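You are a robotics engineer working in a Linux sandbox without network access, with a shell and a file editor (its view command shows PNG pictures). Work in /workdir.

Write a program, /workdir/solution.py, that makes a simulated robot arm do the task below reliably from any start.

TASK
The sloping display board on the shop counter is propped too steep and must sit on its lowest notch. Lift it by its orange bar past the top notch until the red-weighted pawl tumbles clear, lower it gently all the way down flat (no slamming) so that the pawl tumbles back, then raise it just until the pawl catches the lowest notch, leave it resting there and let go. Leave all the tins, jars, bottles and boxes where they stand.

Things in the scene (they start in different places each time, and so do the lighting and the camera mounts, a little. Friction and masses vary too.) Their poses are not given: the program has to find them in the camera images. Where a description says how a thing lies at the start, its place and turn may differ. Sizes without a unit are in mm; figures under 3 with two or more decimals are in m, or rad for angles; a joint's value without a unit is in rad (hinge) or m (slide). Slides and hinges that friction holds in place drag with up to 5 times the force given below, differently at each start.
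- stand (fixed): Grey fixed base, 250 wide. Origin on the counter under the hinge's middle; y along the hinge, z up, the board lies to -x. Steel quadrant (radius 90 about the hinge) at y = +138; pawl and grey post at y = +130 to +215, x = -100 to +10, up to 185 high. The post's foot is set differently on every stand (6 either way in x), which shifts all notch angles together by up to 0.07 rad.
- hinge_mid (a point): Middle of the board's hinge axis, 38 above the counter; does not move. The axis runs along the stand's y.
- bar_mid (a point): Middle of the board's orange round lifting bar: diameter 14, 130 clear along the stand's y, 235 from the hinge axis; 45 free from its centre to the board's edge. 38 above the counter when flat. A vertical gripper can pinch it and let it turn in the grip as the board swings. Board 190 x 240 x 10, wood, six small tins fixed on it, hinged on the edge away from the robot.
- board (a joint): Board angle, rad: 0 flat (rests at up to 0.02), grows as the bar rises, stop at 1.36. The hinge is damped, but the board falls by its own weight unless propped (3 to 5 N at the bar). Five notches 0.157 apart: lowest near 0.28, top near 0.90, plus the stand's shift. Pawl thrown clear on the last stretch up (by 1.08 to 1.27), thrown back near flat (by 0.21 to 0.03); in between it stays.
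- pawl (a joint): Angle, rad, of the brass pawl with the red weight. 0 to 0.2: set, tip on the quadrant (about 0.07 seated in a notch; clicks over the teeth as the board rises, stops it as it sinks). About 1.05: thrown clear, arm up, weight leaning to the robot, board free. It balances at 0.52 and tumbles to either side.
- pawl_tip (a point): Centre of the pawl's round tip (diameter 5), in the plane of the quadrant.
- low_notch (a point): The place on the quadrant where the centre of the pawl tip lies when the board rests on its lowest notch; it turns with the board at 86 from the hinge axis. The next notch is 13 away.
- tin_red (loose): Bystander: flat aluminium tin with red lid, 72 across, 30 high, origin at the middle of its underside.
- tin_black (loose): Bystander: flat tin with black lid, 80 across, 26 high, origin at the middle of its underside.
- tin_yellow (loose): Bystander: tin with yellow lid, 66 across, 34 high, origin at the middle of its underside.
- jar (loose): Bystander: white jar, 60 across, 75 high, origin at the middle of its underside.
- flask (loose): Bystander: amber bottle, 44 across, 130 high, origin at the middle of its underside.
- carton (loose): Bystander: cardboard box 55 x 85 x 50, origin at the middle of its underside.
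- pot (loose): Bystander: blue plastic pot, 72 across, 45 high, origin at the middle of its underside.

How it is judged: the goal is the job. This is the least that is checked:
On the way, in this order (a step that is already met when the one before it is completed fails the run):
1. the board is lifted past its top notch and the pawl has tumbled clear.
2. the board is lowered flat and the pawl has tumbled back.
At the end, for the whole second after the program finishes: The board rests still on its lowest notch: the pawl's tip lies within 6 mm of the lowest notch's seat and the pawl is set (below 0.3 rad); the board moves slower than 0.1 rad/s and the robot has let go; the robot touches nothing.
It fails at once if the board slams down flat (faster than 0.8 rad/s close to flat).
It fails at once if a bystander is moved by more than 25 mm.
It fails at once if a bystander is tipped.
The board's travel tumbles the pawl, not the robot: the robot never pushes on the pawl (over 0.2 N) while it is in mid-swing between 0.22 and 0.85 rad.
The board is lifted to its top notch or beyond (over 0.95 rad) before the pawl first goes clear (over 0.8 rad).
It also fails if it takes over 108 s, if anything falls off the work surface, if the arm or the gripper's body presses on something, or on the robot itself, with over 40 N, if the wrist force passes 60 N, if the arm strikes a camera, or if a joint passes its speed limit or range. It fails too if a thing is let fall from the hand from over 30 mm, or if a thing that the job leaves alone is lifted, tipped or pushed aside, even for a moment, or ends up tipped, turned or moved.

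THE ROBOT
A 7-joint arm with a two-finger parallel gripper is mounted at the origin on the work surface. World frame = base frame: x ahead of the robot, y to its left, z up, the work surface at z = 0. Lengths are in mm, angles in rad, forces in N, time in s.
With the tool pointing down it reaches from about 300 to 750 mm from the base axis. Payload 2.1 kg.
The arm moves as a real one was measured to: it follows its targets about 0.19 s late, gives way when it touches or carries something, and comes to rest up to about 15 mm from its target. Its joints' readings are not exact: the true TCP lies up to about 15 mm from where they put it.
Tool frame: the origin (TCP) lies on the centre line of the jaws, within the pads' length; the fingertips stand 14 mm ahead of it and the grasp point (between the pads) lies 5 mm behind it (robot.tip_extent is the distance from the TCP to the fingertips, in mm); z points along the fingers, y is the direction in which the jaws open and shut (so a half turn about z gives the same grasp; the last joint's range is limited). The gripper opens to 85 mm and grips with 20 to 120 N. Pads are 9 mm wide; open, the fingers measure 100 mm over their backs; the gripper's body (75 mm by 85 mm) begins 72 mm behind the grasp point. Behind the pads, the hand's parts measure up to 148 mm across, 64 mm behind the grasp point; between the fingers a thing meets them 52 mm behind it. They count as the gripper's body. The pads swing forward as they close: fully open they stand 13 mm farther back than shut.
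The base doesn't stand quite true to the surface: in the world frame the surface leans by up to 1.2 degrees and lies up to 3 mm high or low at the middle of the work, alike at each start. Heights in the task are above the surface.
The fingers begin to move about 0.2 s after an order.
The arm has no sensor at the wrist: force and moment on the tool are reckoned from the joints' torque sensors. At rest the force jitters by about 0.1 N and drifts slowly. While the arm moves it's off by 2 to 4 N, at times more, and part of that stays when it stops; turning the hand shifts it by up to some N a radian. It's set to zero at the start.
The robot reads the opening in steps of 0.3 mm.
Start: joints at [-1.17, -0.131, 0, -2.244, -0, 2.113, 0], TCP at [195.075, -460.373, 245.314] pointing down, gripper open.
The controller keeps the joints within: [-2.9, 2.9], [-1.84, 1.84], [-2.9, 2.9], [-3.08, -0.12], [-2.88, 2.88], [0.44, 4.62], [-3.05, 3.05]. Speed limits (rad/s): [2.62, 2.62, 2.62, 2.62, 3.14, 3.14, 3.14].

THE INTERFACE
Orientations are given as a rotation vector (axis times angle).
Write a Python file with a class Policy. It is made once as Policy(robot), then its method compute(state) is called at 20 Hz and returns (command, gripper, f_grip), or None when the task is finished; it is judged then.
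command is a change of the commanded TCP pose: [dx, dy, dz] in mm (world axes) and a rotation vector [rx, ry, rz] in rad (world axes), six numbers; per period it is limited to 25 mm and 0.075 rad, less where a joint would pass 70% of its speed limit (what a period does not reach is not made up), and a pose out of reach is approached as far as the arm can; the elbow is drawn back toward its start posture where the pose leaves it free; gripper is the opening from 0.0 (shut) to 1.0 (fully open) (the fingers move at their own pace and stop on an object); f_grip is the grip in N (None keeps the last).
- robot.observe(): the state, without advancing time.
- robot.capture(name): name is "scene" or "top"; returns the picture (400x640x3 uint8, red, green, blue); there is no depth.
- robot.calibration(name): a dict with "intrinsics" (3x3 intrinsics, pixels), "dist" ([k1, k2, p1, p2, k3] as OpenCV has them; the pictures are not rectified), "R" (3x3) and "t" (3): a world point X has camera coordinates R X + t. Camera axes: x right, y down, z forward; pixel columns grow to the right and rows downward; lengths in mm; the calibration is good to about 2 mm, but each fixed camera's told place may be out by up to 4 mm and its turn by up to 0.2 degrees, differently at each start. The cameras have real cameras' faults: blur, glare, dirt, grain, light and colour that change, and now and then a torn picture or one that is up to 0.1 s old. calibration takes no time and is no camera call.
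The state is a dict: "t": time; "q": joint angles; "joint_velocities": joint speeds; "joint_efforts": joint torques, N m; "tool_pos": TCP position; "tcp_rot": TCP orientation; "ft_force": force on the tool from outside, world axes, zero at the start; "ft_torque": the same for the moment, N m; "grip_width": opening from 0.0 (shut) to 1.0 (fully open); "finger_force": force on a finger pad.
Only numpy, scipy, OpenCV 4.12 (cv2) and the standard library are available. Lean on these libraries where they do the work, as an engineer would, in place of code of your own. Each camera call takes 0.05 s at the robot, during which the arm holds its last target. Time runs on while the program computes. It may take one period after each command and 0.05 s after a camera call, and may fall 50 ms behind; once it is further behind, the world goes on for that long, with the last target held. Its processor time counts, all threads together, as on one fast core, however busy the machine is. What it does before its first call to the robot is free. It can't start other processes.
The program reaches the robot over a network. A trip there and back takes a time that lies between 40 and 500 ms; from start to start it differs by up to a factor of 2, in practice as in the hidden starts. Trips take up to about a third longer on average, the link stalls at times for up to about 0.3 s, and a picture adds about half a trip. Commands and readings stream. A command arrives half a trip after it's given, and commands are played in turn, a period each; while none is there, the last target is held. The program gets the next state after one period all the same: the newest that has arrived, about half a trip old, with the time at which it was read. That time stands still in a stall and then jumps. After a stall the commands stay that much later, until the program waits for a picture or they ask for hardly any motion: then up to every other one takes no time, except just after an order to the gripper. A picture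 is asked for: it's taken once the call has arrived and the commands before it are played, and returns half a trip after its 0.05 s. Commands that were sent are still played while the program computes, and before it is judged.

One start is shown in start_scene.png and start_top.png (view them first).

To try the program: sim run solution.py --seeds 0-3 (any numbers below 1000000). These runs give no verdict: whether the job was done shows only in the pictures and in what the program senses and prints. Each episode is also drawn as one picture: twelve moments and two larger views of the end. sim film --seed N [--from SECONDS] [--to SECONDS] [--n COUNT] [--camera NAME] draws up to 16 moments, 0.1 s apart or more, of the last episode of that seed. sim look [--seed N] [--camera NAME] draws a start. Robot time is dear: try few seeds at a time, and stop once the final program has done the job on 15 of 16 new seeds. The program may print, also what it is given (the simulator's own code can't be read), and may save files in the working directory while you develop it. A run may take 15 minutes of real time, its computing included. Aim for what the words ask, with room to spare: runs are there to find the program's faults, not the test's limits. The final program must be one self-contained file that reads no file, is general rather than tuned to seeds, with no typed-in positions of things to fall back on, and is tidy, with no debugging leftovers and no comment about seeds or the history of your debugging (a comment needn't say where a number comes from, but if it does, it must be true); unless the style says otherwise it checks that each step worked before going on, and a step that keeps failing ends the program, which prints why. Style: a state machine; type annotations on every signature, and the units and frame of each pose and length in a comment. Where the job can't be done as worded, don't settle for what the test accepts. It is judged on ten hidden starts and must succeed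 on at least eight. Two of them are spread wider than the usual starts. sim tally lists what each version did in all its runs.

View /workdir/start_scene.png

View /workdir/start_top.png

```bash
cd /workdir; ls -la; sim --help; sim run --help; sim look --help; sim film --help; nproc; python3 -V
```

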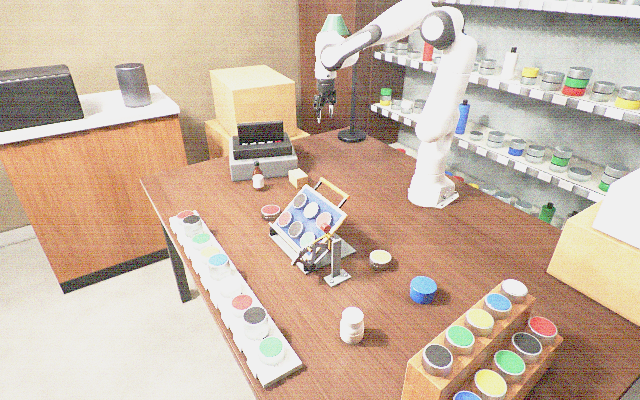

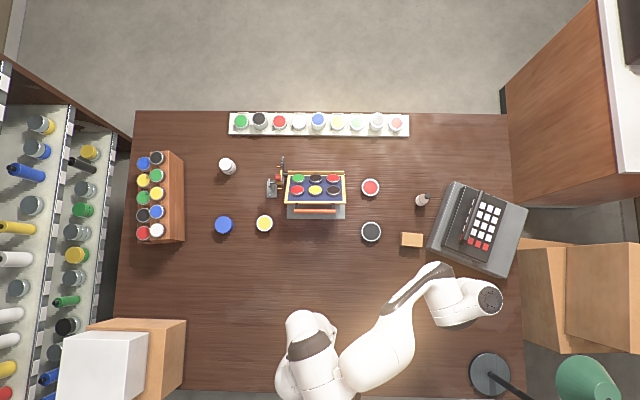

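```text
total 884
drwxr-xr-x  3 agent agent   4096 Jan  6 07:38 .
drwxr-xr-x 23 root  root    4096 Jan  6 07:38 ..
drwxr-xr-x  2 agent agent   4096 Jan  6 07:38 pics
-rw-r--r--  1 agent agent 550876 Jan  1  1970 start_scene.png
-rw-r--r--  1 agent agent 336170 Jan  1  1970 start_top.png
usage: sim [-h] {run,look,film,tally} ...

positional arguments:
  {run,look,film,tally}

options:
  -h, --help            show this help message and exit
usage: sim run [-h] [--seeds SEEDS] [--film] program

positional arguments:
  program

options:
  -h, --help     show this help message and exit
  --seeds SEEDS
  --film
usage: sim look [-h] [--seed SEED] [--camera CAMERA]

options:
  -h, --help       show this help message and exit
  --seed SEED
  --camera CAMERA
usage: sim film [-h] [--seed SEED] [--from START] [--to STOP] [--n N]
                [--camera CAMERA]

options:
  -h, --help       show this help message and exit
  --seed SEED
  --from START
  --to STOP
  --n N
  --camera CAMERA
4
Python 3.13.15
```

```bash
cd /workdir; ls pics; python3 -c "
import cv2
a=cv2.imread('start_scene.png');b=cv2.imread('start_top.png')
A=cv2.resize(a[165:295,250:380],None,fx=6,fy=6,interpolation=cv2.INTER_CUBIC)
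B=cv2.resize(b[130:260,245:375],None,fx=6,fy=6,interpolation=cv2.INTER_CUBIC)
cv2.imwrite('z.png',cv2.hconcat([A,B]))"; sim look --seed 1; sim look --seed 2 --camera top; sim tally
```

View /workdir/z.png

```text
picture: /workdir/pics/look_1.png
picture: /workdir/pics/look_2.png
no runs yet
```

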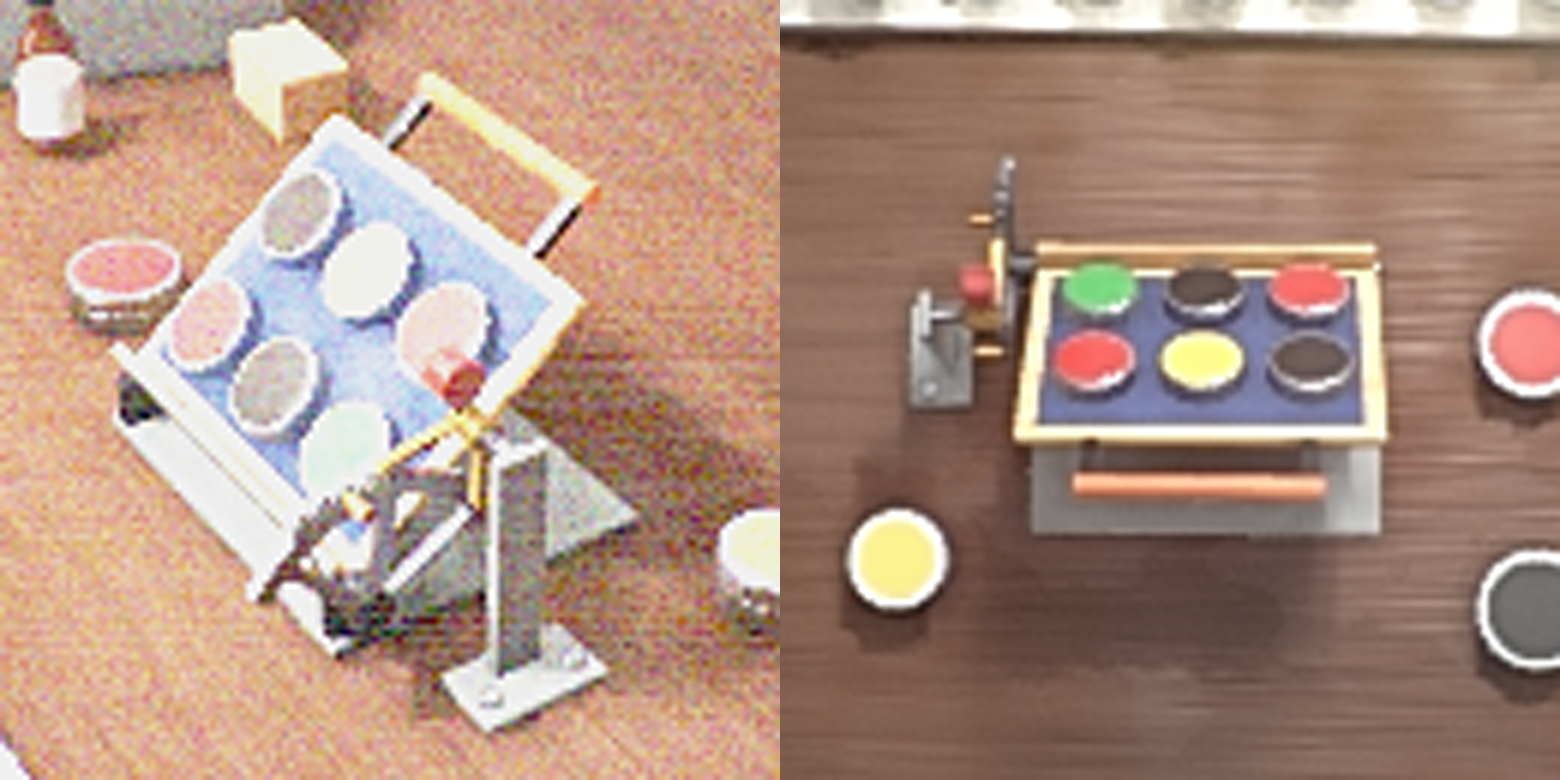

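```bash
cd /workdir; mkdir -p data; cat > probe.py <<'E'
import numpy as np, pickle, time, os
class Policy:
    def __init__(s, robot):
        s.r=robot
    def compute(s, st):
        d={'state':st}
        for n in ('scene','top'):
            d[n]=[s.r.capture(n) for _ in range(3)]
            d['cal_'+n]=s.r.calibration(n)
            print(s.r.observe()['t'])
        k=len(os.listdir('/workdir/data'))
        pickle.dump(d,open(f'/workdir/data/p{time.time_ns()}.pkl','wb'))
        print(st, d['cal_scene'], d['cal_top'], s.r.tip_extent, dir(s.r))
        return None
E
time sim run probe.py --seeds 0-11 | head -120; ls data pics
```

View /workdir/pics/look_1.png

```text
seed 0: ran (4.36 s)
  peaks (forces smoothed over 0.04 s; joint_speed as a share of its limit): {'wrist_N': 0.04, 'joint_speed': 0.0}
  printed:
    1.3667
    2.9083
    {'t': 0.0, 'q': array([-1.17002578e+00, -1.27977653e-01,  4.95914264e-05, -2.24387392e+00,
            1.27576940e-07,  2.11261268e+00,  4.88234245e-05]), 'joint_velocities': array([-9.35685213e-04, -3.81264287e-04, -8.22921884e-04, -9.19101949e-05,
            1.89627805e-04,  1.85663510e-03,  3.29409373e-04]), 'joint_efforts': array([  0.24659249, -26.54778969,   0.13611896,  23.52806654,
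             0.69782391,   2.49585326,   0.07066299]), 'tool_pos': array([ 194.96352622, -460.08164443,  243.67006455]), 'tcp_rot': array([-2.61765193,  1.73381894,  0.00430318]), 'ft_force': array([0., 0., 0.]), 'ft_torque': array([-0.00173005, -0.00111906, -0.00260228]), 'finger_force': 0.0, 'grip_width': 0.9985011709601873} {'intrinsics': array([[383.95555556,   0.        , 321.61666667],
           [  0.        , 384.07222222, 199.96111111],
           [  0.        ,   0.        ,   1.        ]]), 'dist': array([0., 0., 0., 0., 0.]), 'R': array([[-0.82731237,  0.56138361,  0.02006687],
           [ 0.28217588,  0.4462012 , -0.8492828 ],
           [-0.4857273 , -0.69695978, -0.52755668]]), 't': array([ 410.98532393,  -18.93768107, 1604.3537824 ])} {'intrinsics': array([[361.75833333,   0.        , 316.23333333],
           [  0.        , 361.30833333, 201.15      ],
           [  0.        ,   0.        ,   1.        ]]), 'dist': array([-0.05518,  0.06231, -0.00017,  0.00153, -0.02112]), 'R': array([[-0.00589164, -0.99997692, -0.00338269],
           [-0.98605968,  0.00637209, -0.16626997],
           [ 0.16628769,  0.00235593, -0.98607447]]), 't': array([ -28.11782977,  520.15695907, 1467.05719617])} 14.0 ['MotionError', '__class__', '__delattr__', '__dict__', '__dir__', '__doc__', '__eq__', '__format__', '__ge__', '__getattribute__', '__getstate__', '__gt__', '__hash__', '__init__', '__init_subclass__', '__le__', '__lt__', '__module__', '__ne__', '__new__', '__reduce__', '__reduce_ex__', '__repr__', '__setattr__', '__sizeof__', '__str__', '__subclasshook__', '__weakref__', 'calibration', 'capture', 'observe', 'tip_extent']
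seed 1: ran (4.8 s)
  peaks (forces smoothed over 0.04 s; joint_speed as a share of its limit): {'wrist_N': 0.04, 'joint_speed': 0.0}
  printed:
    1.575
    3.325
    {'t': 0.0, 'q': array([-1.16999449e+00, -1.27948979e-01,  5.95744842e-06, -2.24390506e+00,
            8.96606903e-06,  2.11269544e+00, -1.30197086e-05]), 'joint_velocities': array([-7.93650975e-04, -2.05481773e-05,  1.03019061e-03,  7.48357391e-04,
            3.11550952e-04,  1.11936652e-03,  6.07680334e-04]), 'joint_efforts': array([  0.24737156, -26.54199263,   0.13890582,  23.53496729,
             0.70298785,   2.49807974,   0.07057222]), 'tool_pos': array([ 194.96325376, -460.09058904,  243.6486724 ]), 'tcp_rot': array([-2.61769259,  1.73376058,  0.00426166]), 'ft_force': array([0., 0., 0.]), 'ft_torque': array([ 0.00256795, -0.00587536,  0.00173828]), 'finger_force': 0.0, 'grip_width': 0.9985011709601873} {'intrinsics': array([[383.95555556,   0.        , 321.61666667],
           [  0.        , 384.07222222, 199.96111111],
           [  0.        ,   0.        ,   1.        ]]), 'dist': array([0., 0., 0., 0., 0.]), 'R': array([[-0.81748518,  0.57563653,  0.01898871],
           [ 0.28491683,  0.43283501, -0.85526385],
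           [-0.50054009, -0.69375532, -0.51784474]]), 't': array([ 402.51358385,  -27.38624546, 1576.80669605])} {'intrinsics': array([[361.75833333,   0.        , 316.23333333],
           [  0.        , 361.30833333, 201.15      ],
           [  0.        ,   0.        ,   1.        ]]), 'dist': array([-0.05518,  0.06231, -0.00017,  0.00153, -0.02112]), 'R': array([[-0.01999558, -0.99976492, -0.00838321],
           [-0.98477861,  0.02114248, -0.17252269],
           [ 0.17265937,  0.00480591, -0.98496987]]), 't': array([  -7.04643834,  519.13206493, 1488.77121814])} 14.0 ['MotionError', '__class__', '__delattr__', '__dict__', '__dir__', '__doc__', '__eq__', '__format__', '__ge__', '__getattribute__', '__getstate__', '__gt__', '__hash__', '__init__', '__init_subclass__', '__le__', '__lt__', '__module__', '__ne__', '__new__', '__reduce__', '__reduce_ex__', '__repr__', '__setattr__', '__sizeof__', '__str__', '__subclasshook__', '__weakref__', 'calibration', 'capture', 'observe', 'tip_extent']
seed 2: ran (3.86 s)
  peaks (forces smoothed over 0.04 s; joint_speed as a share of its limit): {'wrist_N': 0.04, 'joint_speed': 0.0}
  printed:
    1.1333
    2.4417
    {'t': 0.0, 'q': array([-1.16995238e+00, -1.27947908e-01,  2.60806618e-05, -2.24387683e+00,
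           -2.50745882e-05,  2.11272054e+00,  7.83191017e-06]), 'joint_velocities': array([ 0.00064109,  0.00036699,  0.00056357, -0.00080002,  0.00019165,
            0.00062377,  0.00030744]), 'joint_efforts': array([  0.2464879 , -26.54731367,   0.13024166,  23.52800331,
             0.69941207,   2.4962467 ,   0.06439256]), 'tool_pos': array([ 194.99269   , -460.09844238,  243.66325632]), 'tcp_rot': array([-2.61778981,  1.73371421,  0.00422094]), 'ft_force': array([0., 0., 0.]), 'ft_torque': array([ 0.00064673,  0.00337403, -0.00183762]), 'finger_force': 0.0, 'grip_width': 0.9985011709601873} {'intrinsics': array([[383.95555556,   0.        , 321.61666667],
           [  0.        , 384.07222222, 199.96111111],
           [  0.        ,   0.        ,   1.        ]]), 'dist': array([0., 0., 0., 0., 0.]), 'R': array([[-0.82109281,  0.57069825, -0.01049323],
           [ 0.30257989,  0.41960205, -0.85579176],
           [-0.48399588, -0.7058595 , -0.51721403]]), 't': array([ 434.26334005,  -31.30079996, 1608.25434587])} {'intrinsics': array([[361.75833333,   0.        , 316.23333333],
           [  0.        , 361.30833333, 201.15      ],
           [  0.        ,   0.        ,   1.        ]]), 'dist': array([-0.05518,  0.06231, -0.00017,  0.00153, -0.02112]), 'R': array([[ 0.01498565, -0.99971478,  0.01859562],
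           [-0.98549784, -0.01791126, -0.16874001],
           [ 0.16902496, -0.01579727, -0.98548517]]), 't': array([ -40.21754899,  522.85249534, 1491.61047393])} 14.0 ['MotionError', '__class__', '__delattr__', '__dict__', '__dir__', '__doc__', '__eq__', '__format__', '__ge__', '__getattribute__', '__getstate__', '__gt__', '__hash__', '__init__', '__init_subclass__', '__le__', '__lt__', '__module__', '__ne__', '__new__', '__reduce__', '__reduce_ex__', '__repr__', '__setattr__', '__sizeof__', '__str__', '__subclasshook__', '__weakref__', 'calibration', 'capture', 'observe', 'tip_extent']
seed 3: ran (4.06 s)
  peaks (forces smoothed over 0.04 s; joint_speed as a share of its limit): {'wrist_N': 0.04, 'joint_speed': 0.0}
  printed:
    1.2333
    2.625
    {'t': 0.0, 'q': array([-1.16998273e+00, -1.27953538e-01, -5.16966494e-06, -2.24388039e+00,
            5.10764764e-05,  2.11267895e+00,  1.76979253e-05]), 'joint_velocities': array([ 0.00013409,  0.00055868, -0.00021019, -0.00057387, -0.00027893,
           -0.00020889,  0.00018077]), 'joint_efforts': array([  0.25237343, -26.54483813,   0.13326824,  23.52270913,
             0.69926136,   2.49961145,   0.07178209]), 'tool_pos': array([ 194.97370147, -460.09258028,  243.66081899]), 'tcp_rot': array([-2.61762764,  1.73381503,  0.00421252]), 'ft_force': array([0., 0., 0.]), 'ft_torque': array([-0.00170908, -0.00237594, -0.00363322]), 'finger_force': 0.0, 'grip_width': 0.9985011709601873} {'intrinsics': array([[383.95555556,   0.        , 321.61666667],
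           [  0.        , 384.07222222, 199.96111111],
           [  0.        ,   0.        ,   1.        ]]), 'dist': array([0., 0., 0., 0., 0.]), 'R': array([[-0.82214613,  0.56924142,  0.00631985],
           [ 0.29257778,  0.43203642, -0.85307841],
           [-0.48833798, -0.69950607, -0.52174446]]), 't': array([ 431.05002388,  -25.04954517, 1599.92017497])} {'intrinsics': array([[361.75833333,   0.        , 316.23333333],
           [  0.        , 361.30833333, 201.15      ],
           [  0.        ,   0.        ,   1.        ]]), 'dist': array([-0.05518,  0.06231, -0.00017,  0.00153, -0.02112]), 'R': array([[ 0.02297739, -0.99968543, -0.01005425],
           [-0.98918421, -0.02127642, -0.14512723],
           [ 0.14486766,  0.01328015, -0.98936192]]), 't': array([ -14.87908526,  499.92123455, 1503.61509607])} 14.0 ['MotionError', '__class__', '__delattr__', '__dict__', '__dir__', '__doc__', '__eq__', '__format__', '__ge__', '__getattribute__', '__getstate__', '__gt__', '__hash__', '__init__', '__init_subclass__', '__le__', '__lt__', '__module__', '__ne__', '__new__', '__reduce__', '__reduce_ex__', '__repr__', '__setattr__', '__sizeof__', '__str__', '__subclasshook__', '__weakref__', 'calibration', 'capture', 'observe', 'tip_extent']
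seed 4: ran (5.56 s)
  peaks (forces smoothed over 0.04 s; joint_speed as a share of its limit): {'wrist_N': 0.04, 'joint_speed': 0.0}
  printed:
    1.9333
    3.9667
    {'t': 0.0, 'q': array([-1.16998712e+00, -1.27947662e-01,  1.72454477e-05, -2.24385530e+00,
            1.54927443e-05,  2.11267682e+00, -5.01989317e-05]), 'joint_velocities': array([-2.45217892e-04, -4.10325214e-04, -4.64424086e-04,  1.37163176e-04,
            9.35954879e-05,  1.87531074e-04,  1.78254566e-04]), 'joint_efforts': array([  0.24856828, -26.55200526,   0.13114981,  23.52906642,
             0.69662421,   2.50387841,   0.06298822]), 'tool_pos': array([ 194.97878002, -460.10045914,  243.66919209]), 'tcp_rot': array([-2.61774886,  1.73369924,  0.00421903]), 'ft_force': array([0., 0., 0.]), 'ft_torque': array([ 0.0067484 , -0.00484699,  0.00724701]), 'finger_force': 0.0, 'grip_width': 0.9985011709601873} {'intrinsics': array([[383.95555556,   0.        , 321.61666667],
           [  0.        , 384.07222222, 199.96111111],
           [  0.        ,   0.        ,   1.        ]]), 'dist': array([0., 0., 0., 0., 0.]), 'R': array([[-0.81255224,  0.58286246,  0.00549738],
           [ 0.29376529,  0.41763946, -0.85981349],
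           [-0.50344892, -0.69702843, -0.51057864]]), 't': array([ 391.91347921,  -19.94153187, 1621.75055105])} {'intrinsics': array([[361.75833333,   0.        , 316.23333333],
           [  0.        , 361.30833333, 201.15      ],
           [  0.        ,   0.        ,   1.        ]]), 'dist': array([-0.05518,  0.06231, -0.00017,  0.00153, -0.02112]), 'R': array([[ 0.01297922, -0.99980575, -0.01483278],
           [-0.98469006, -0.01020136, -0.17401559],
           [ 0.17383048,  0.01686427, -0.98463118]]), 't': array([ -18.16587764,  521.93059184, 1492.47616835])} 14.0 ['MotionError', '__class__', '__delattr__', '__dict__', '__dir__', '__doc__', '__eq__', '__format__', '__ge__', '__getattribute__', '__getstate__', '__gt__', '__hash__', '__init__', '__init_subclass__', '__le__', '__lt__', '__module__', '__ne__', '__new__', '__reduce__', '__reduce_ex__', '__repr__', '__setattr__', '__sizeof__', '__str__', '__subclasshook__', '__weakref__', 'calibration', 'capture', 'observe', 'tip_extent']
seed 5: ran (4.61 s)
  peaks (forces smoothed over 0.04 s; joint_speed as a share of its limit): {'wrist_N': 0.04, 'joint_speed': 0.0}
  printed:
    1.4833
    3.1417
    {'t': 0.0, 'q': array([-1.16998037e+00, -1.27980838e-01,  9.10987648e-06, -2.24392810e+00,
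            2.14364090e-05,  2.11263750e+00, -5.96753868e-05]), 'joint_velocities': array([-0.0004408 , -0.00083999,  0.00027685, -0.00010705,  0.00014921,
           -0.00084293, -0.00038489]), 'joint_efforts': array([  0.25098622, -26.55341326,   0.1364629 ,  23.52004078,
             0.69557811,   2.49480701,   0.07302868]), 'tool_pos': array([ 194.96439403, -460.06493991,  243.64898974]), 'tcp_rot': array([-2.61771255,  1.73366561,  0.00431695]), 'ft_force': array([0., 0., 0.]), 'ft_torque': array([-0.00057032,  0.00152656,  0.00244709]), 'finger_force': 0.0, 'grip_width': 0.9985011709601873} {'intrinsics': array([[383.95555556,   0.        , 321.61666667],
           [  0.        , 384.07222222, 199.96111111],
           [  0.        ,   0.        ,   1.        ]]), 'dist': array([0., 0., 0., 0., 0.]), 'R': array([[-0.83821913,  0.54426793,  0.03407515],
           [ 0.25652083,  0.44866185, -0.85609556],
           [-0.48123358, -0.70885469, -0.515693  ]]), 't': array([ 439.19162208,    6.49884758, 1586.28546461])} {'intrinsics': array([[361.75833333,   0.        , 316.23333333],
           [  0.        , 361.30833333, 201.15      ],
           [  0.        ,   0.        ,   1.        ]]), 'dist': array([-0.05518,  0.06231, -0.00017,  0.00153, -0.02112]), 'R': array([[-0.01457032, -0.9998583 ,  0.00843146],
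           [-0.98658929,  0.01300494, -0.16270354],
           [ 0.16257084, -0.01068903, -0.98663898]]), 't': array([ -21.85309097,  511.21838217, 1483.65474786])} 14.0 ['MotionError', '__class__', '__delattr__', '__dict__', '__dir__', '__doc__', '__eq__', '__format__', '__ge__', '__getattribute__', '__getstate__', '__gt__', '__hash__', '__init__', '__init_subclass__', '__le__', '__lt__', '__module__', '__ne__', '__new__', '__reduce__', '__reduce_ex__', '__repr__', '__setattr__', '__sizeof__', '__str__', '__subclasshook__', '__weakref__', 'calibration', 'capture', 'observe', 'tip_extent']
seed 6: ran (4.38 s)
  peaks (forces smoothed over 0.04 s; joint_speed as a share of its limit): {'wrist_N': 0.04, 'joint_speed': 0.0}
  printed:
    1.375
    2.9167
    {'t': 0.0, 'q': array([-1.17002859e+00, -1.27985977e-01,  7.97977013e-06, -2.24389381e+00,
           -3.54725752e-05,  2.11271514e+00, -5.54058564e-06]), 'joint_velocities': array([ 9.96421780e-05, -4.86362419e-04, -3.28464102e-04,  2.09007505e-04,
           -8.12357985e-05,  1.28189159e-04,  2.70237755e-04]), 'joint_efforts': array([  0.25348447, -26.54229303,   0.13636636,  23.52910648,
             0.69301654,   2.49921819,   0.06652483]), 'tool_pos': array([ 194.94564476, -460.11278059,  243.67402965]), 'tcp_rot': array([-2.61773614,  1.73382067,  0.00420599]), 'ft_force': array([0., 0., 0.]), 'ft_torque': array([0.00296892, 0.00108042, 0.001377  ]), 'finger_force': 0.0, 'grip_width': 0.9985011709601873} {'intrinsics': array([[383.95555556,   0.        , 321.61666667],
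           [  0.        , 384.07222222, 199.96111111],
           [  0.        ,   0.        ,   1.        ]]), 'dist': array([0., 0., 0., 0., 0.]), 'R': array([[-0.82303808,  0.56781387,  0.01399041],
           [ 0.28891445,  0.43973023, -0.85039154],
           [-0.48901612, -0.69586258, -0.52596436]]), 't': array([ 410.65043643,  -22.9925235 , 1597.31602967])} {'intrinsics': array([[361.75833333,   0.        , 316.23333333],
           [  0.        , 361.30833333, 201.15      ],
           [  0.        ,   0.        ,   1.        ]]), 'dist': array([-0.05518,  0.06231, -0.00017,  0.00153, -0.02112]), 'R': array([[ 0.01184052, -0.99992813, -0.0018792 ],
           [-0.98818352, -0.01141419, -0.15284974],
           [ 0.15281731,  0.00366682, -0.98824765]]), 't': array([ -39.67323346,  523.58643381, 1485.19685832])} 14.0 ['MotionError', '__class__', '__delattr__', '__dict__', '__dir__', '__doc__', '__eq__', '__format__', '__ge__', '__getattribute__', '__getstate__', '__gt__', '__hash__', '__init__', '__init_subclass__', '__le__', '__lt__', '__module__', '__ne__', '__new__', '__reduce__', '__reduce_ex__', '__repr__', '__setattr__', '__sizeof__', '__str__', '__subclasshook__', '__weakref__', 'calibration', 'capture', 'observe', 'tip_extent']
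seed 7: ran (4.7 s)
data:
p1799221165730958210.pkl
p1799221165855929840.pkl
p1799221166455727909.pkl
p1799221166469422308.pkl
p1799221172650264589.pkl
p1799221172722250741.pkl
p1799221173083285169.pkl
p1799221173637027465.pkl
p1799221178751905213.pkl
p1799221178866153375.pkl

pics:
look_1.png
look_2.png

real	0m19.084s
user	0m0.029s
sys	0m0.000s
```

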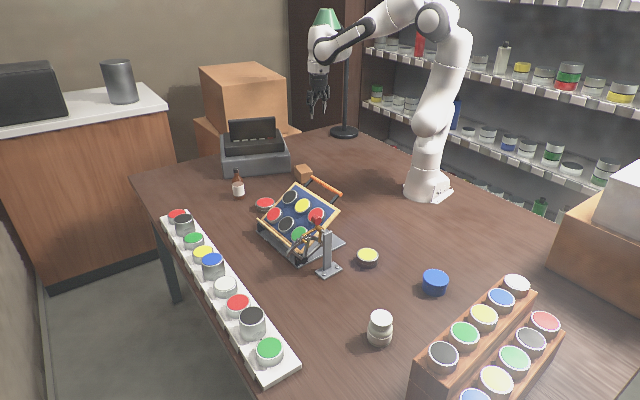

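```bash
cd /workdir; sleep 5; ls data | wc -l; cat > mont.py <<'E'
import cv2,pickle,glob,numpy as np
fs=sorted(glob.glob('data/p*.pkl'))
for n,(y0,y1,x0,x1) in (('scene',(150,300,235,385)),('top',(120,270,235,385))):
    ims=[cv2.resize(pickle.load(open(f,'rb'))[n][0][y0:y1,x0:x1,::-1],None,fx=3,fy=3,interpolation=cv2.INTER_CUBIC) for f in fs][:12]
    while len(ims)%4: ims.append(ims[0]*0)
    cv2.imwrite(f'm_{n}.png',cv2.vconcat([cv2.hconcat(ims[i:i+4]) for i in range(0,len(ims),4)]))
E
python3 mont.py
```

View /workdir/m_scene.png

View /workdir/m_top.png

```text
12
```

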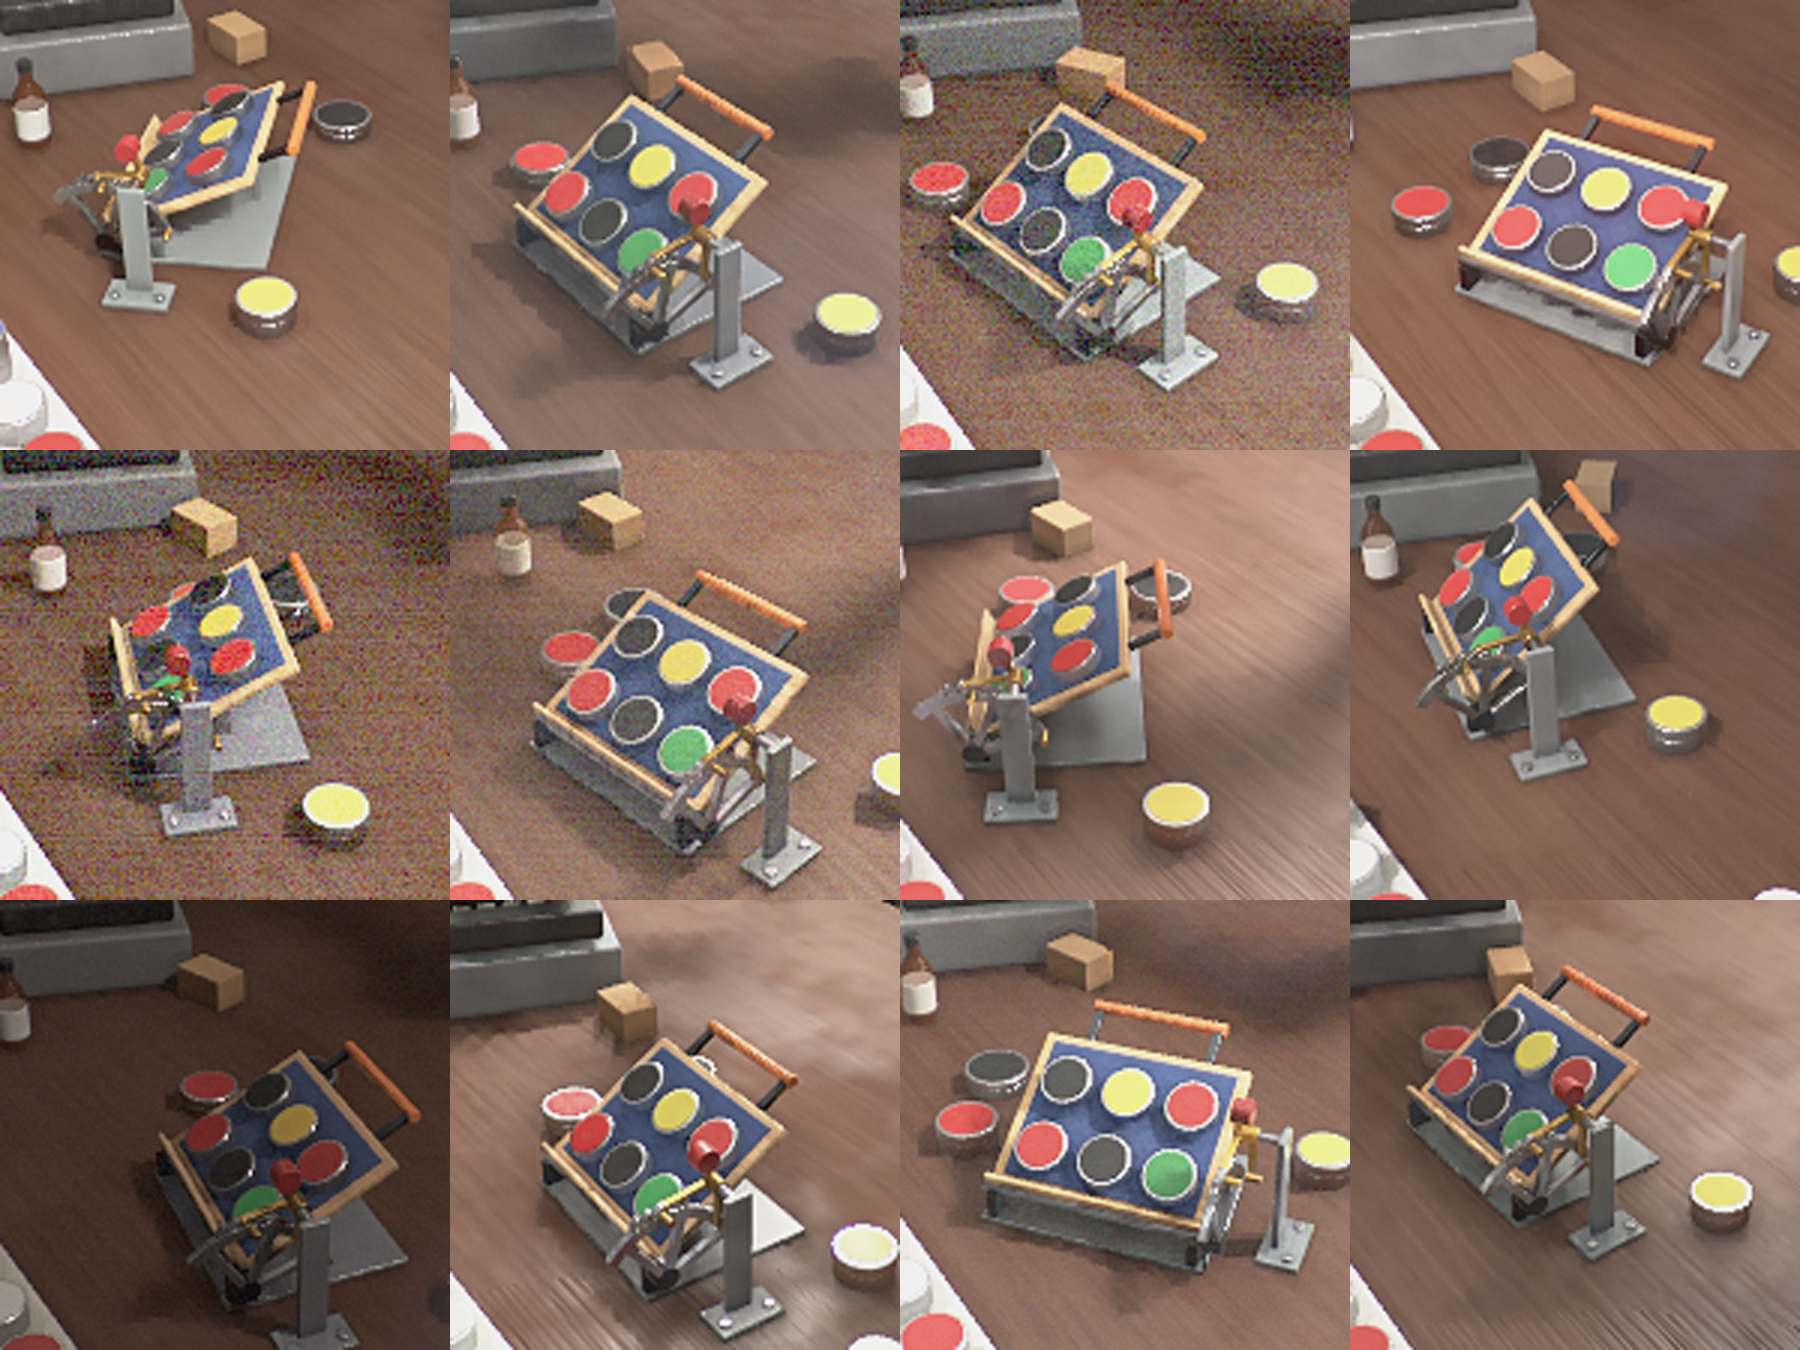

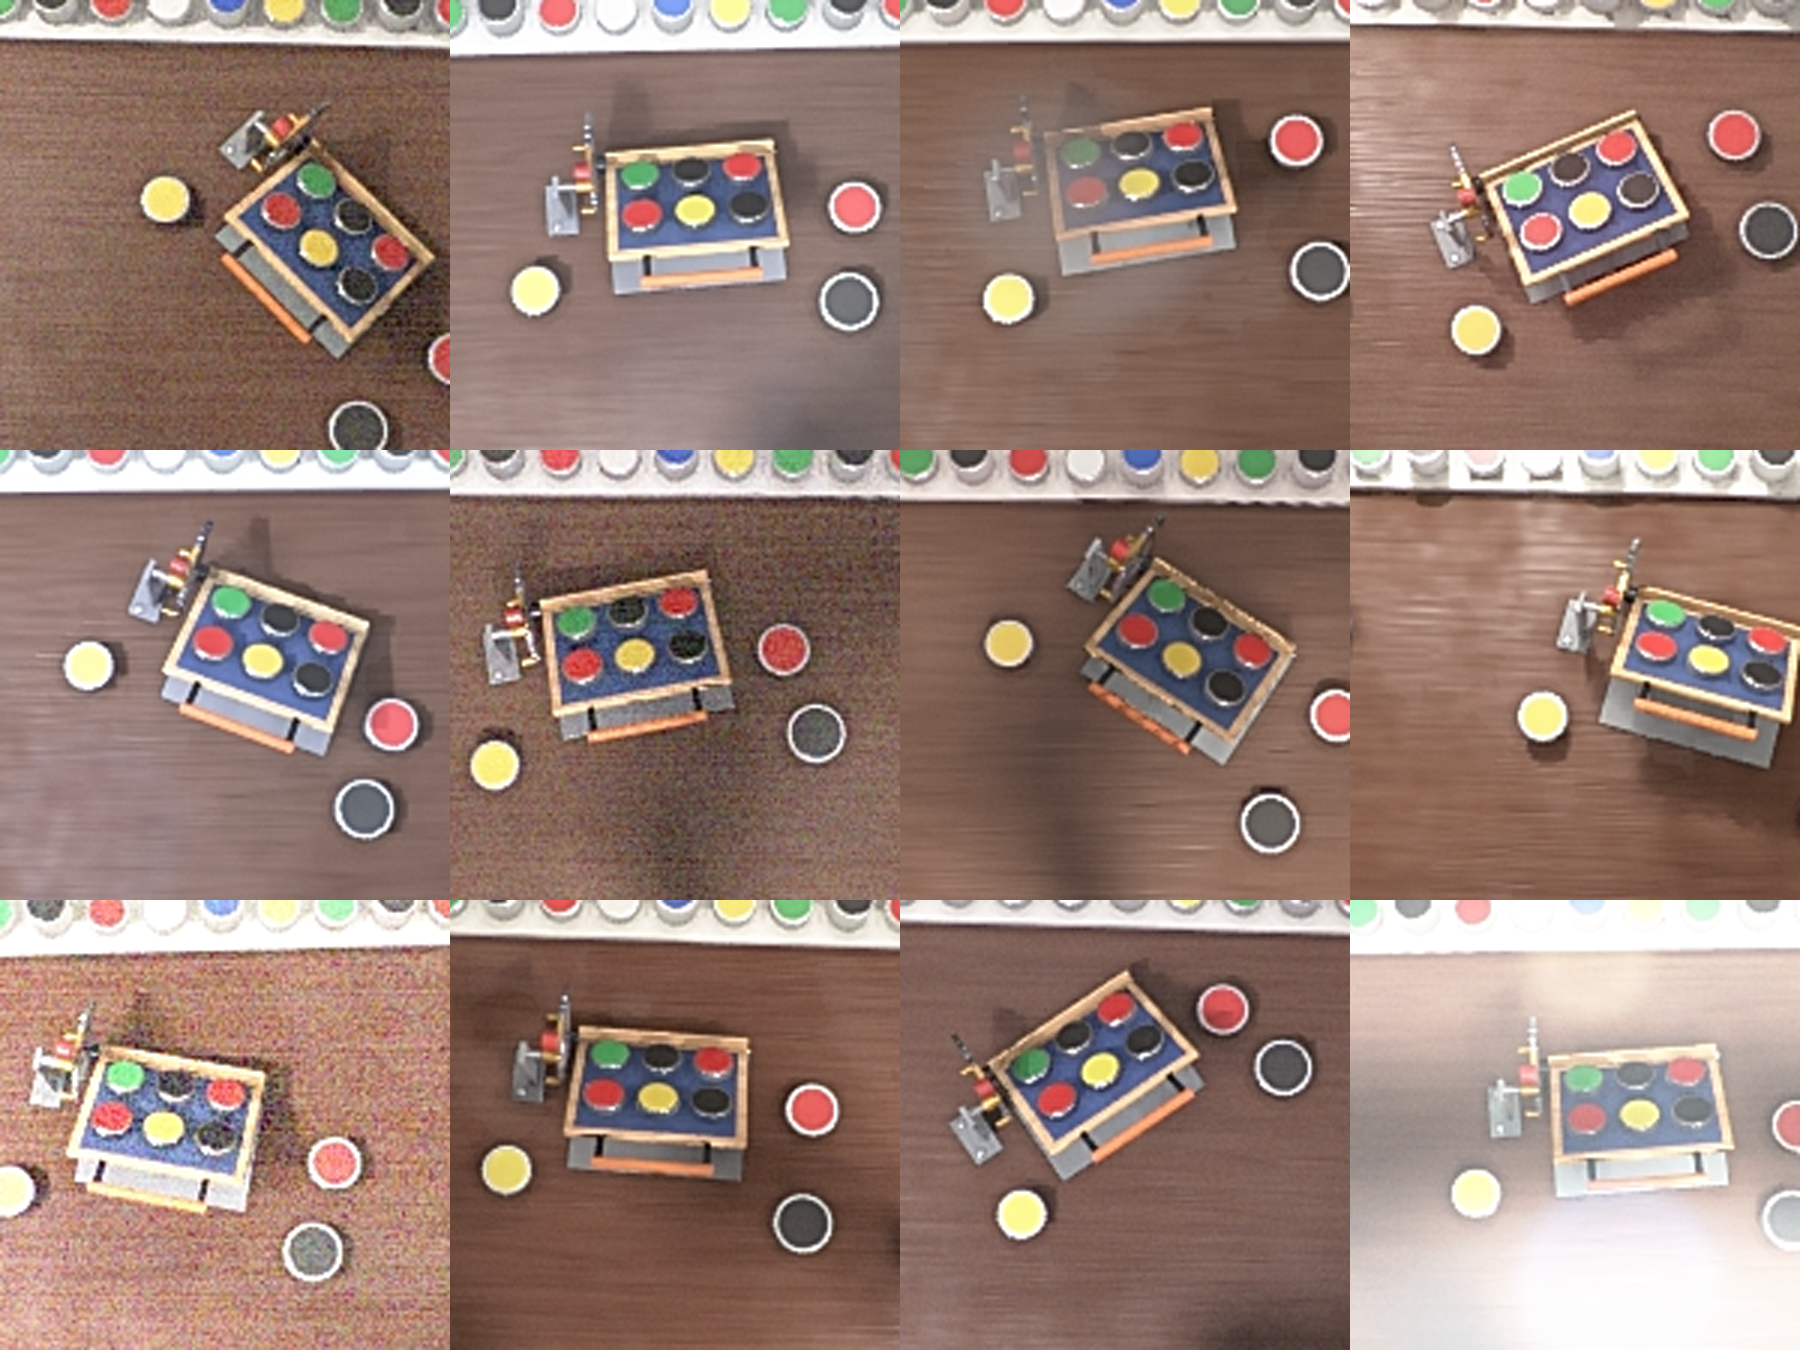

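```bash
cd /workdir; cat > zoom.py <<'E'
import cv2,pickle,glob,numpy as np
fs=sorted(glob.glob('data/p*.pkl'))
for k,cs,ct in ((1,(250,170),(260,150)),(0,(245,160),(275,140)),(10,(250,175),(240,135))):
    d=pickle.load(open(fs[k],'rb'));o=[]
    for n,c in (('scene',cs),('top',ct)):
        a=np.mean(d[n],0).astype('uint8')[c[1]:c[1]+120,c[0]:c[0]+110,::-1]
        o.append(cv2.resize(a,None,fx=8,fy=8,interpolation=cv2.INTER_LANCZOS4))
    cv2.imwrite(f'z{k}.png',cv2.hconcat(o))
E
python3 zoom.py
```

View /workdir/z1.png

View /workdir/z0.png

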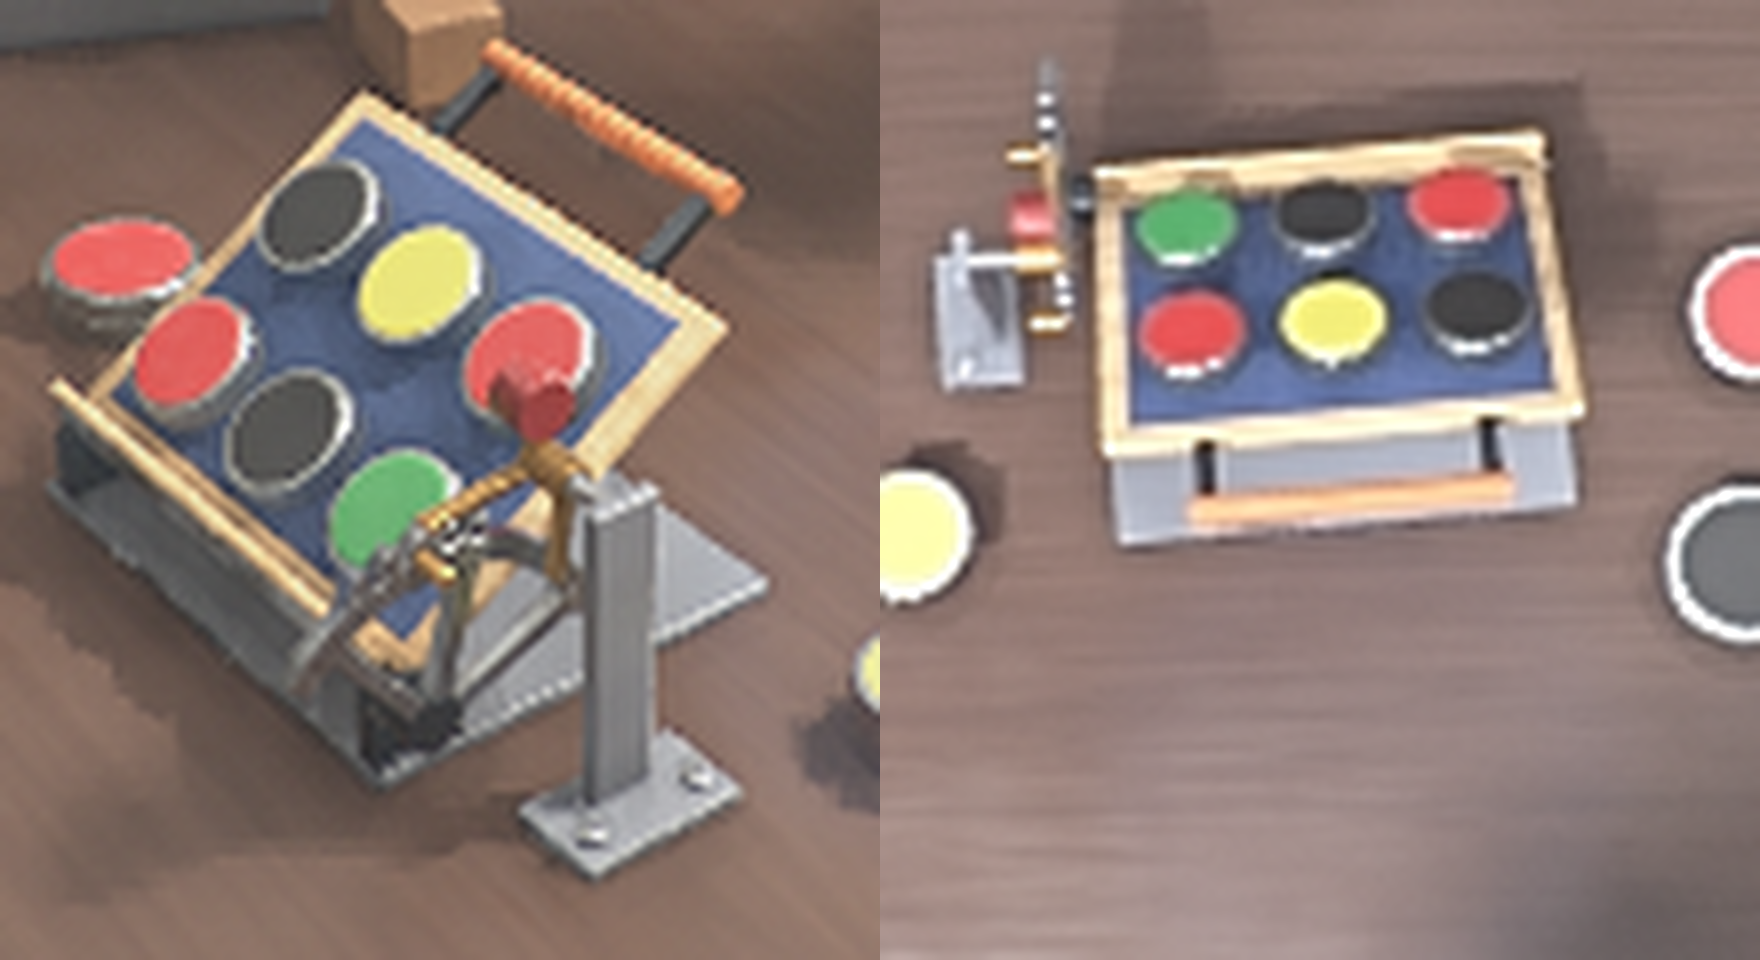

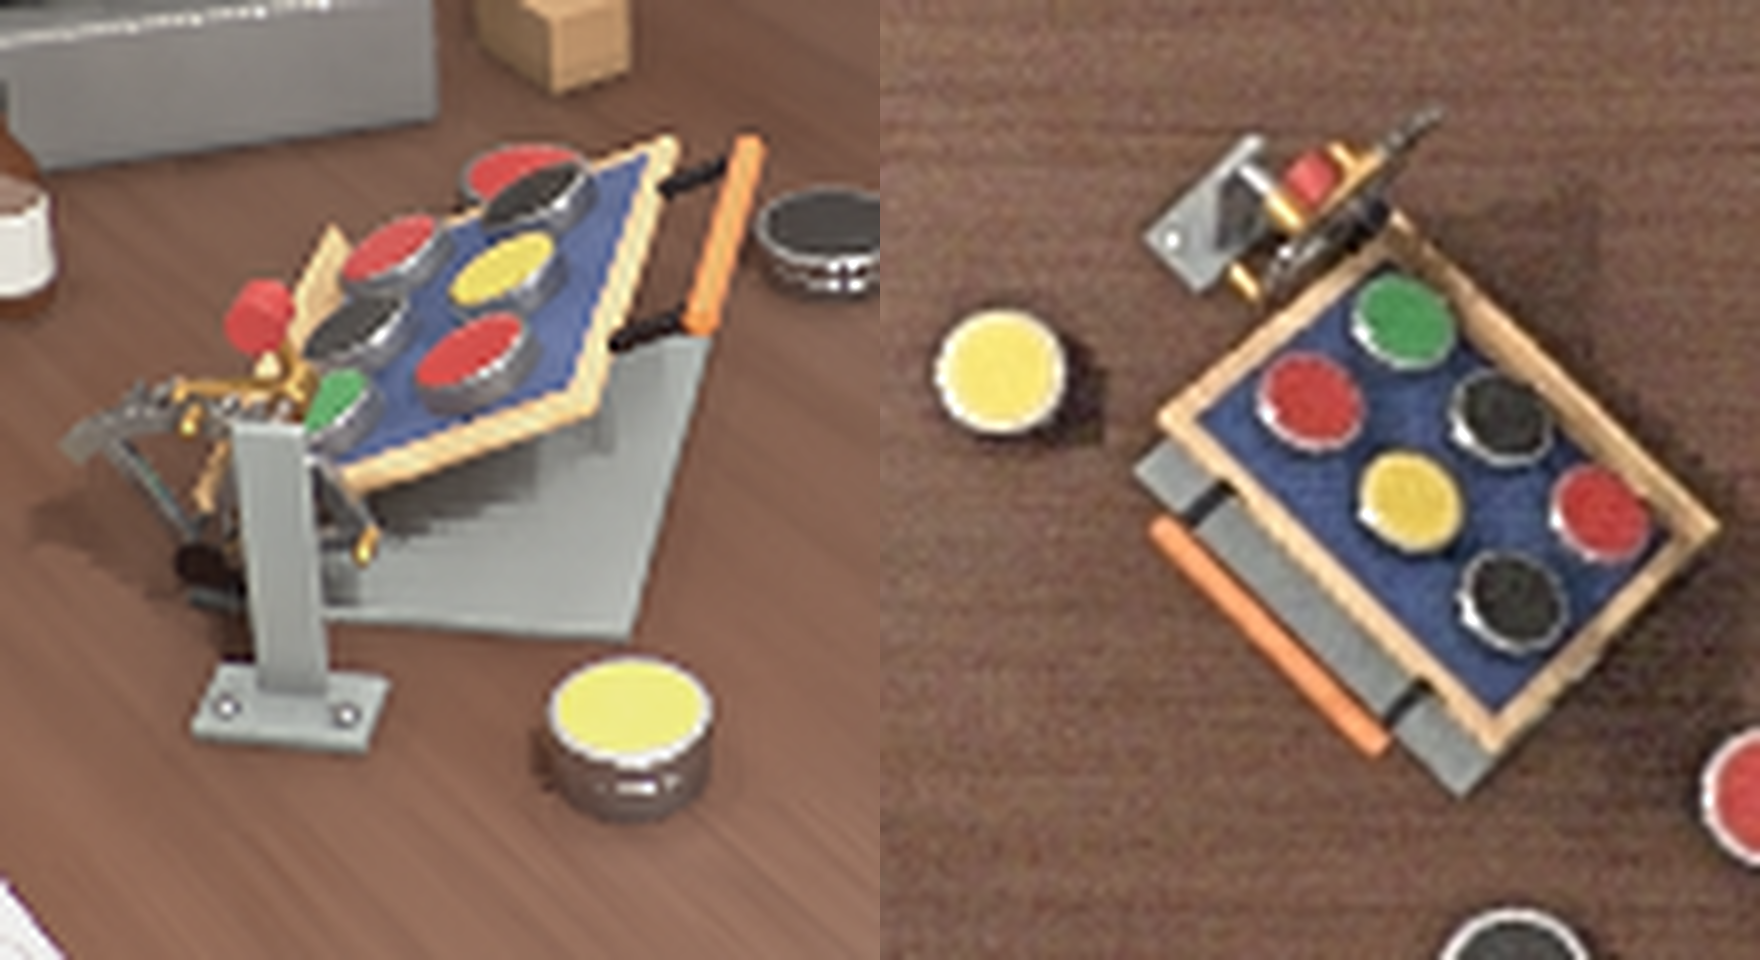

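```bash
cd /workdir; cat > tri.py <<'E'
import cv2,pickle,glob,numpy as np
np.set_printoptions(precision=1,suppress=True)
fs=sorted(glob.glob('data/p*.pkl'))
S={1:((250,170),(260,150),dict(barL=(735,198,1190,515),barR=(492,52,1515,488),cornL=(725,322,1105,450),cornR=(365,92,1585,405),feltL=(680,322,1130,425),feltR=(362,120,1555,392),feltL0=(403,640,1122,212),
 red1=(528,355,1192,330),yel=(418,283,1333,318),blk1=(316,213,1477,305),grn=(392,510,1187,225),blk0=(285,428,1323,213),red0=(192,348,1460,200),lipR=(55,385,1543,135),wt=(533,402,1030,215),baseL=(767,582,1120,543),piv=(550,462,1040,260),footA=(742,790,945,388),footB=(665,735,1025,383),post=(622,500,960,255))),
0:((245,160),(275,140),dict(barL=(700,330,1157,525),barR=(750,142,1385,750),cornL=(590,398,1160,415),cornR=(668,138,1495,748),red1=(470,352,1312,400),yel=(503,270,1412,500),blk1=(533,197,1513,600),blk0=(355,328,1503,415),red0=(390,250,1602,512),lipR=(332,228,1718,525),wt=(260,315,1310,178),baseL=(630,632,1133,468),baseR=(710,338,1462,797),piv=(295,380,1283,210)))}
for k,(cs,ct,P) in S.items():
    d=pickle.load(open(fs[k],'rb'));X={}
    for n,p in P.items():
        o=[];M=[]
        for c,px,off in (('scene',p[:2],cs),('top',(p[2]-880,p[3]),ct)):
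            cal=d['cal_'+c];uv=(np.array(px)+.5)/8-.5+off
            o.append(cv2.undistortPoints(uv.reshape(1,1,2),cal['intrinsics'],cal['dist']).reshape(2,1));M.append(np.c_[cal['R'],cal['t']])
        h=cv2.triangulatePoints(M[0],M[1],o[0],o[1]);X[n]=h[:3,0]/h[3,0]
    y=X['barL']-X['barR']+X['cornL']-X['cornR'];y[2]=0;y/=np.linalg.norm(y);x=np.cross(y,[0,0,1]);b=(X['barL']+X['barR'])/2
    u=(X['red1']+X['yel']+X['blk1'])/3-(X['red0']+X['blk0']*2+X.get('grn',2*X['blk0']-X['red0'])-X['blk0'])/3
    th=np.arcsin((b[2]-38)/235);print(k,'bar',b,'th %.3f %.3f'%(th,np.arctan2(u[2],-u@x)))
    U=-x*np.cos(th)+np.array([0,0,np.sin(th)]);N=x*np.sin(th)+np.array([0,0,np.cos(th)]);H=b-235*U;print('H',H,np.arctan2(x[1],x[0]))
    for n,p in X.items(): print(n,'board',np.array([U,y,N])@(p-H),'stand',np.array([x,y,[0,0,1]])@(p-H))
E
python3 tri.py
```

```text
1 bar [456.2 -28.6 164.1] th 0.567 0.586
H [654.  -14.6  38. ] 0.07058598738160732
barL board [235.   79.3   0.5] stand [-198.    79.3  126.6]
barR board [235.  -79.3  -0.5] stand [-198.6  -79.3  125.7]
cornL board [189.1 119.7   2.4] stand [-158.3  119.7  103.6]
cornR board [ 188.  -119.1    1.8] stand [-157.7 -119.1  102.4]
feltL board [178.1 106.5   6.9] stand [-146.5  106.5  101.4]
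feltR board [ 176.9 -106.1    2.5] stand [-147.9 -106.1   97. ]
feltL0 board [ 15.8 106.8   1. ] stand [-12.9 106.8   9.3]
red1 board [129.9  72.4  21.1] stand [-98.3  72.4  87.5]
yel board [128.5   0.9  19.3] stand [-98.1   0.9  85.3]
blk1 board [127.9 -72.   18.2] stand [-98.1 -72.   84. ]
grn board [49.7 72.1 18.2] stand [-32.2  72.1  42. ]
blk0 board [49.   0.3 17.7] stand [-31.9   0.3  41.2]
red0 board [ 50.5 -71.   18.3] stand [-32.8 -71.   42.5]
lipR board [   2.2 -120.5   14.6] stand [   6.  -120.5   13.5]
wt board [104.  145.9  86. ] stand [-41.6 145.9 128.4]
baseL board [ 139.3  124.9 -127.9] stand [-186.2  124.9  -33.1]
piv board [ 97.2 144.   50.6] stand [-54.8 144.   94.9]
footA board [ 59.6 213.9 -78.2] stand [-92.3 213.9 -34. ]
footB board [ 58.3 169.9 -80.6] stand [-92.5 169.9 -36.7]
post board [ 99.1 184.7  58.7] stand [-52.1 184.7 102.7]
0 bar [432.9 -56.7 137.1] th 0.435 0.471
H [ 585.9 -205.    38. ] -0.7699277820361625
barL board [233.1  79.5  -3.1] stand [-212.7   79.5   95.5]
barR board [236.9 -79.5   3.1] stand [-213.5  -79.5  102.6]
cornL board [190.3 119.7   3.1] stand [-171.2  119.7   83.1]
cornR board [ 188.9 -117.5    2.1] stand [-170.4 -117.5   81.6]
red1 board [129.2  72.   18.4] stand [-109.4   72.    71.1]
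yel board [129.6  -0.3  17.8] stand [-110.    -0.3   70.8]
blk1 board [129.3 -72.3  16.5] stand [-110.3  -72.3   69.5]
blk0 board [48.6 -0.6 14.7] stand [-37.8  -0.6  33.8]
red0 board [ 49.1 -73.   15.2] stand [-38.2 -73.   34.4]
lipR board [   3.3 -121.2   16.7] stand [   4.1 -121.2   16.5]
wt board [ 89.8 145.8  99.2] stand [-39.6 145.8 127.8]
baseL board [ 156.1  125.4 -108.1] stand [-187.1  125.4  -32.2]
baseR board [ 155.7 -126.2 -110.8] stand [-187.9 -126.2  -34.8]
piv board [ 90.6 148.5  67.3] stand [-53.8 148.5  99.2]
```

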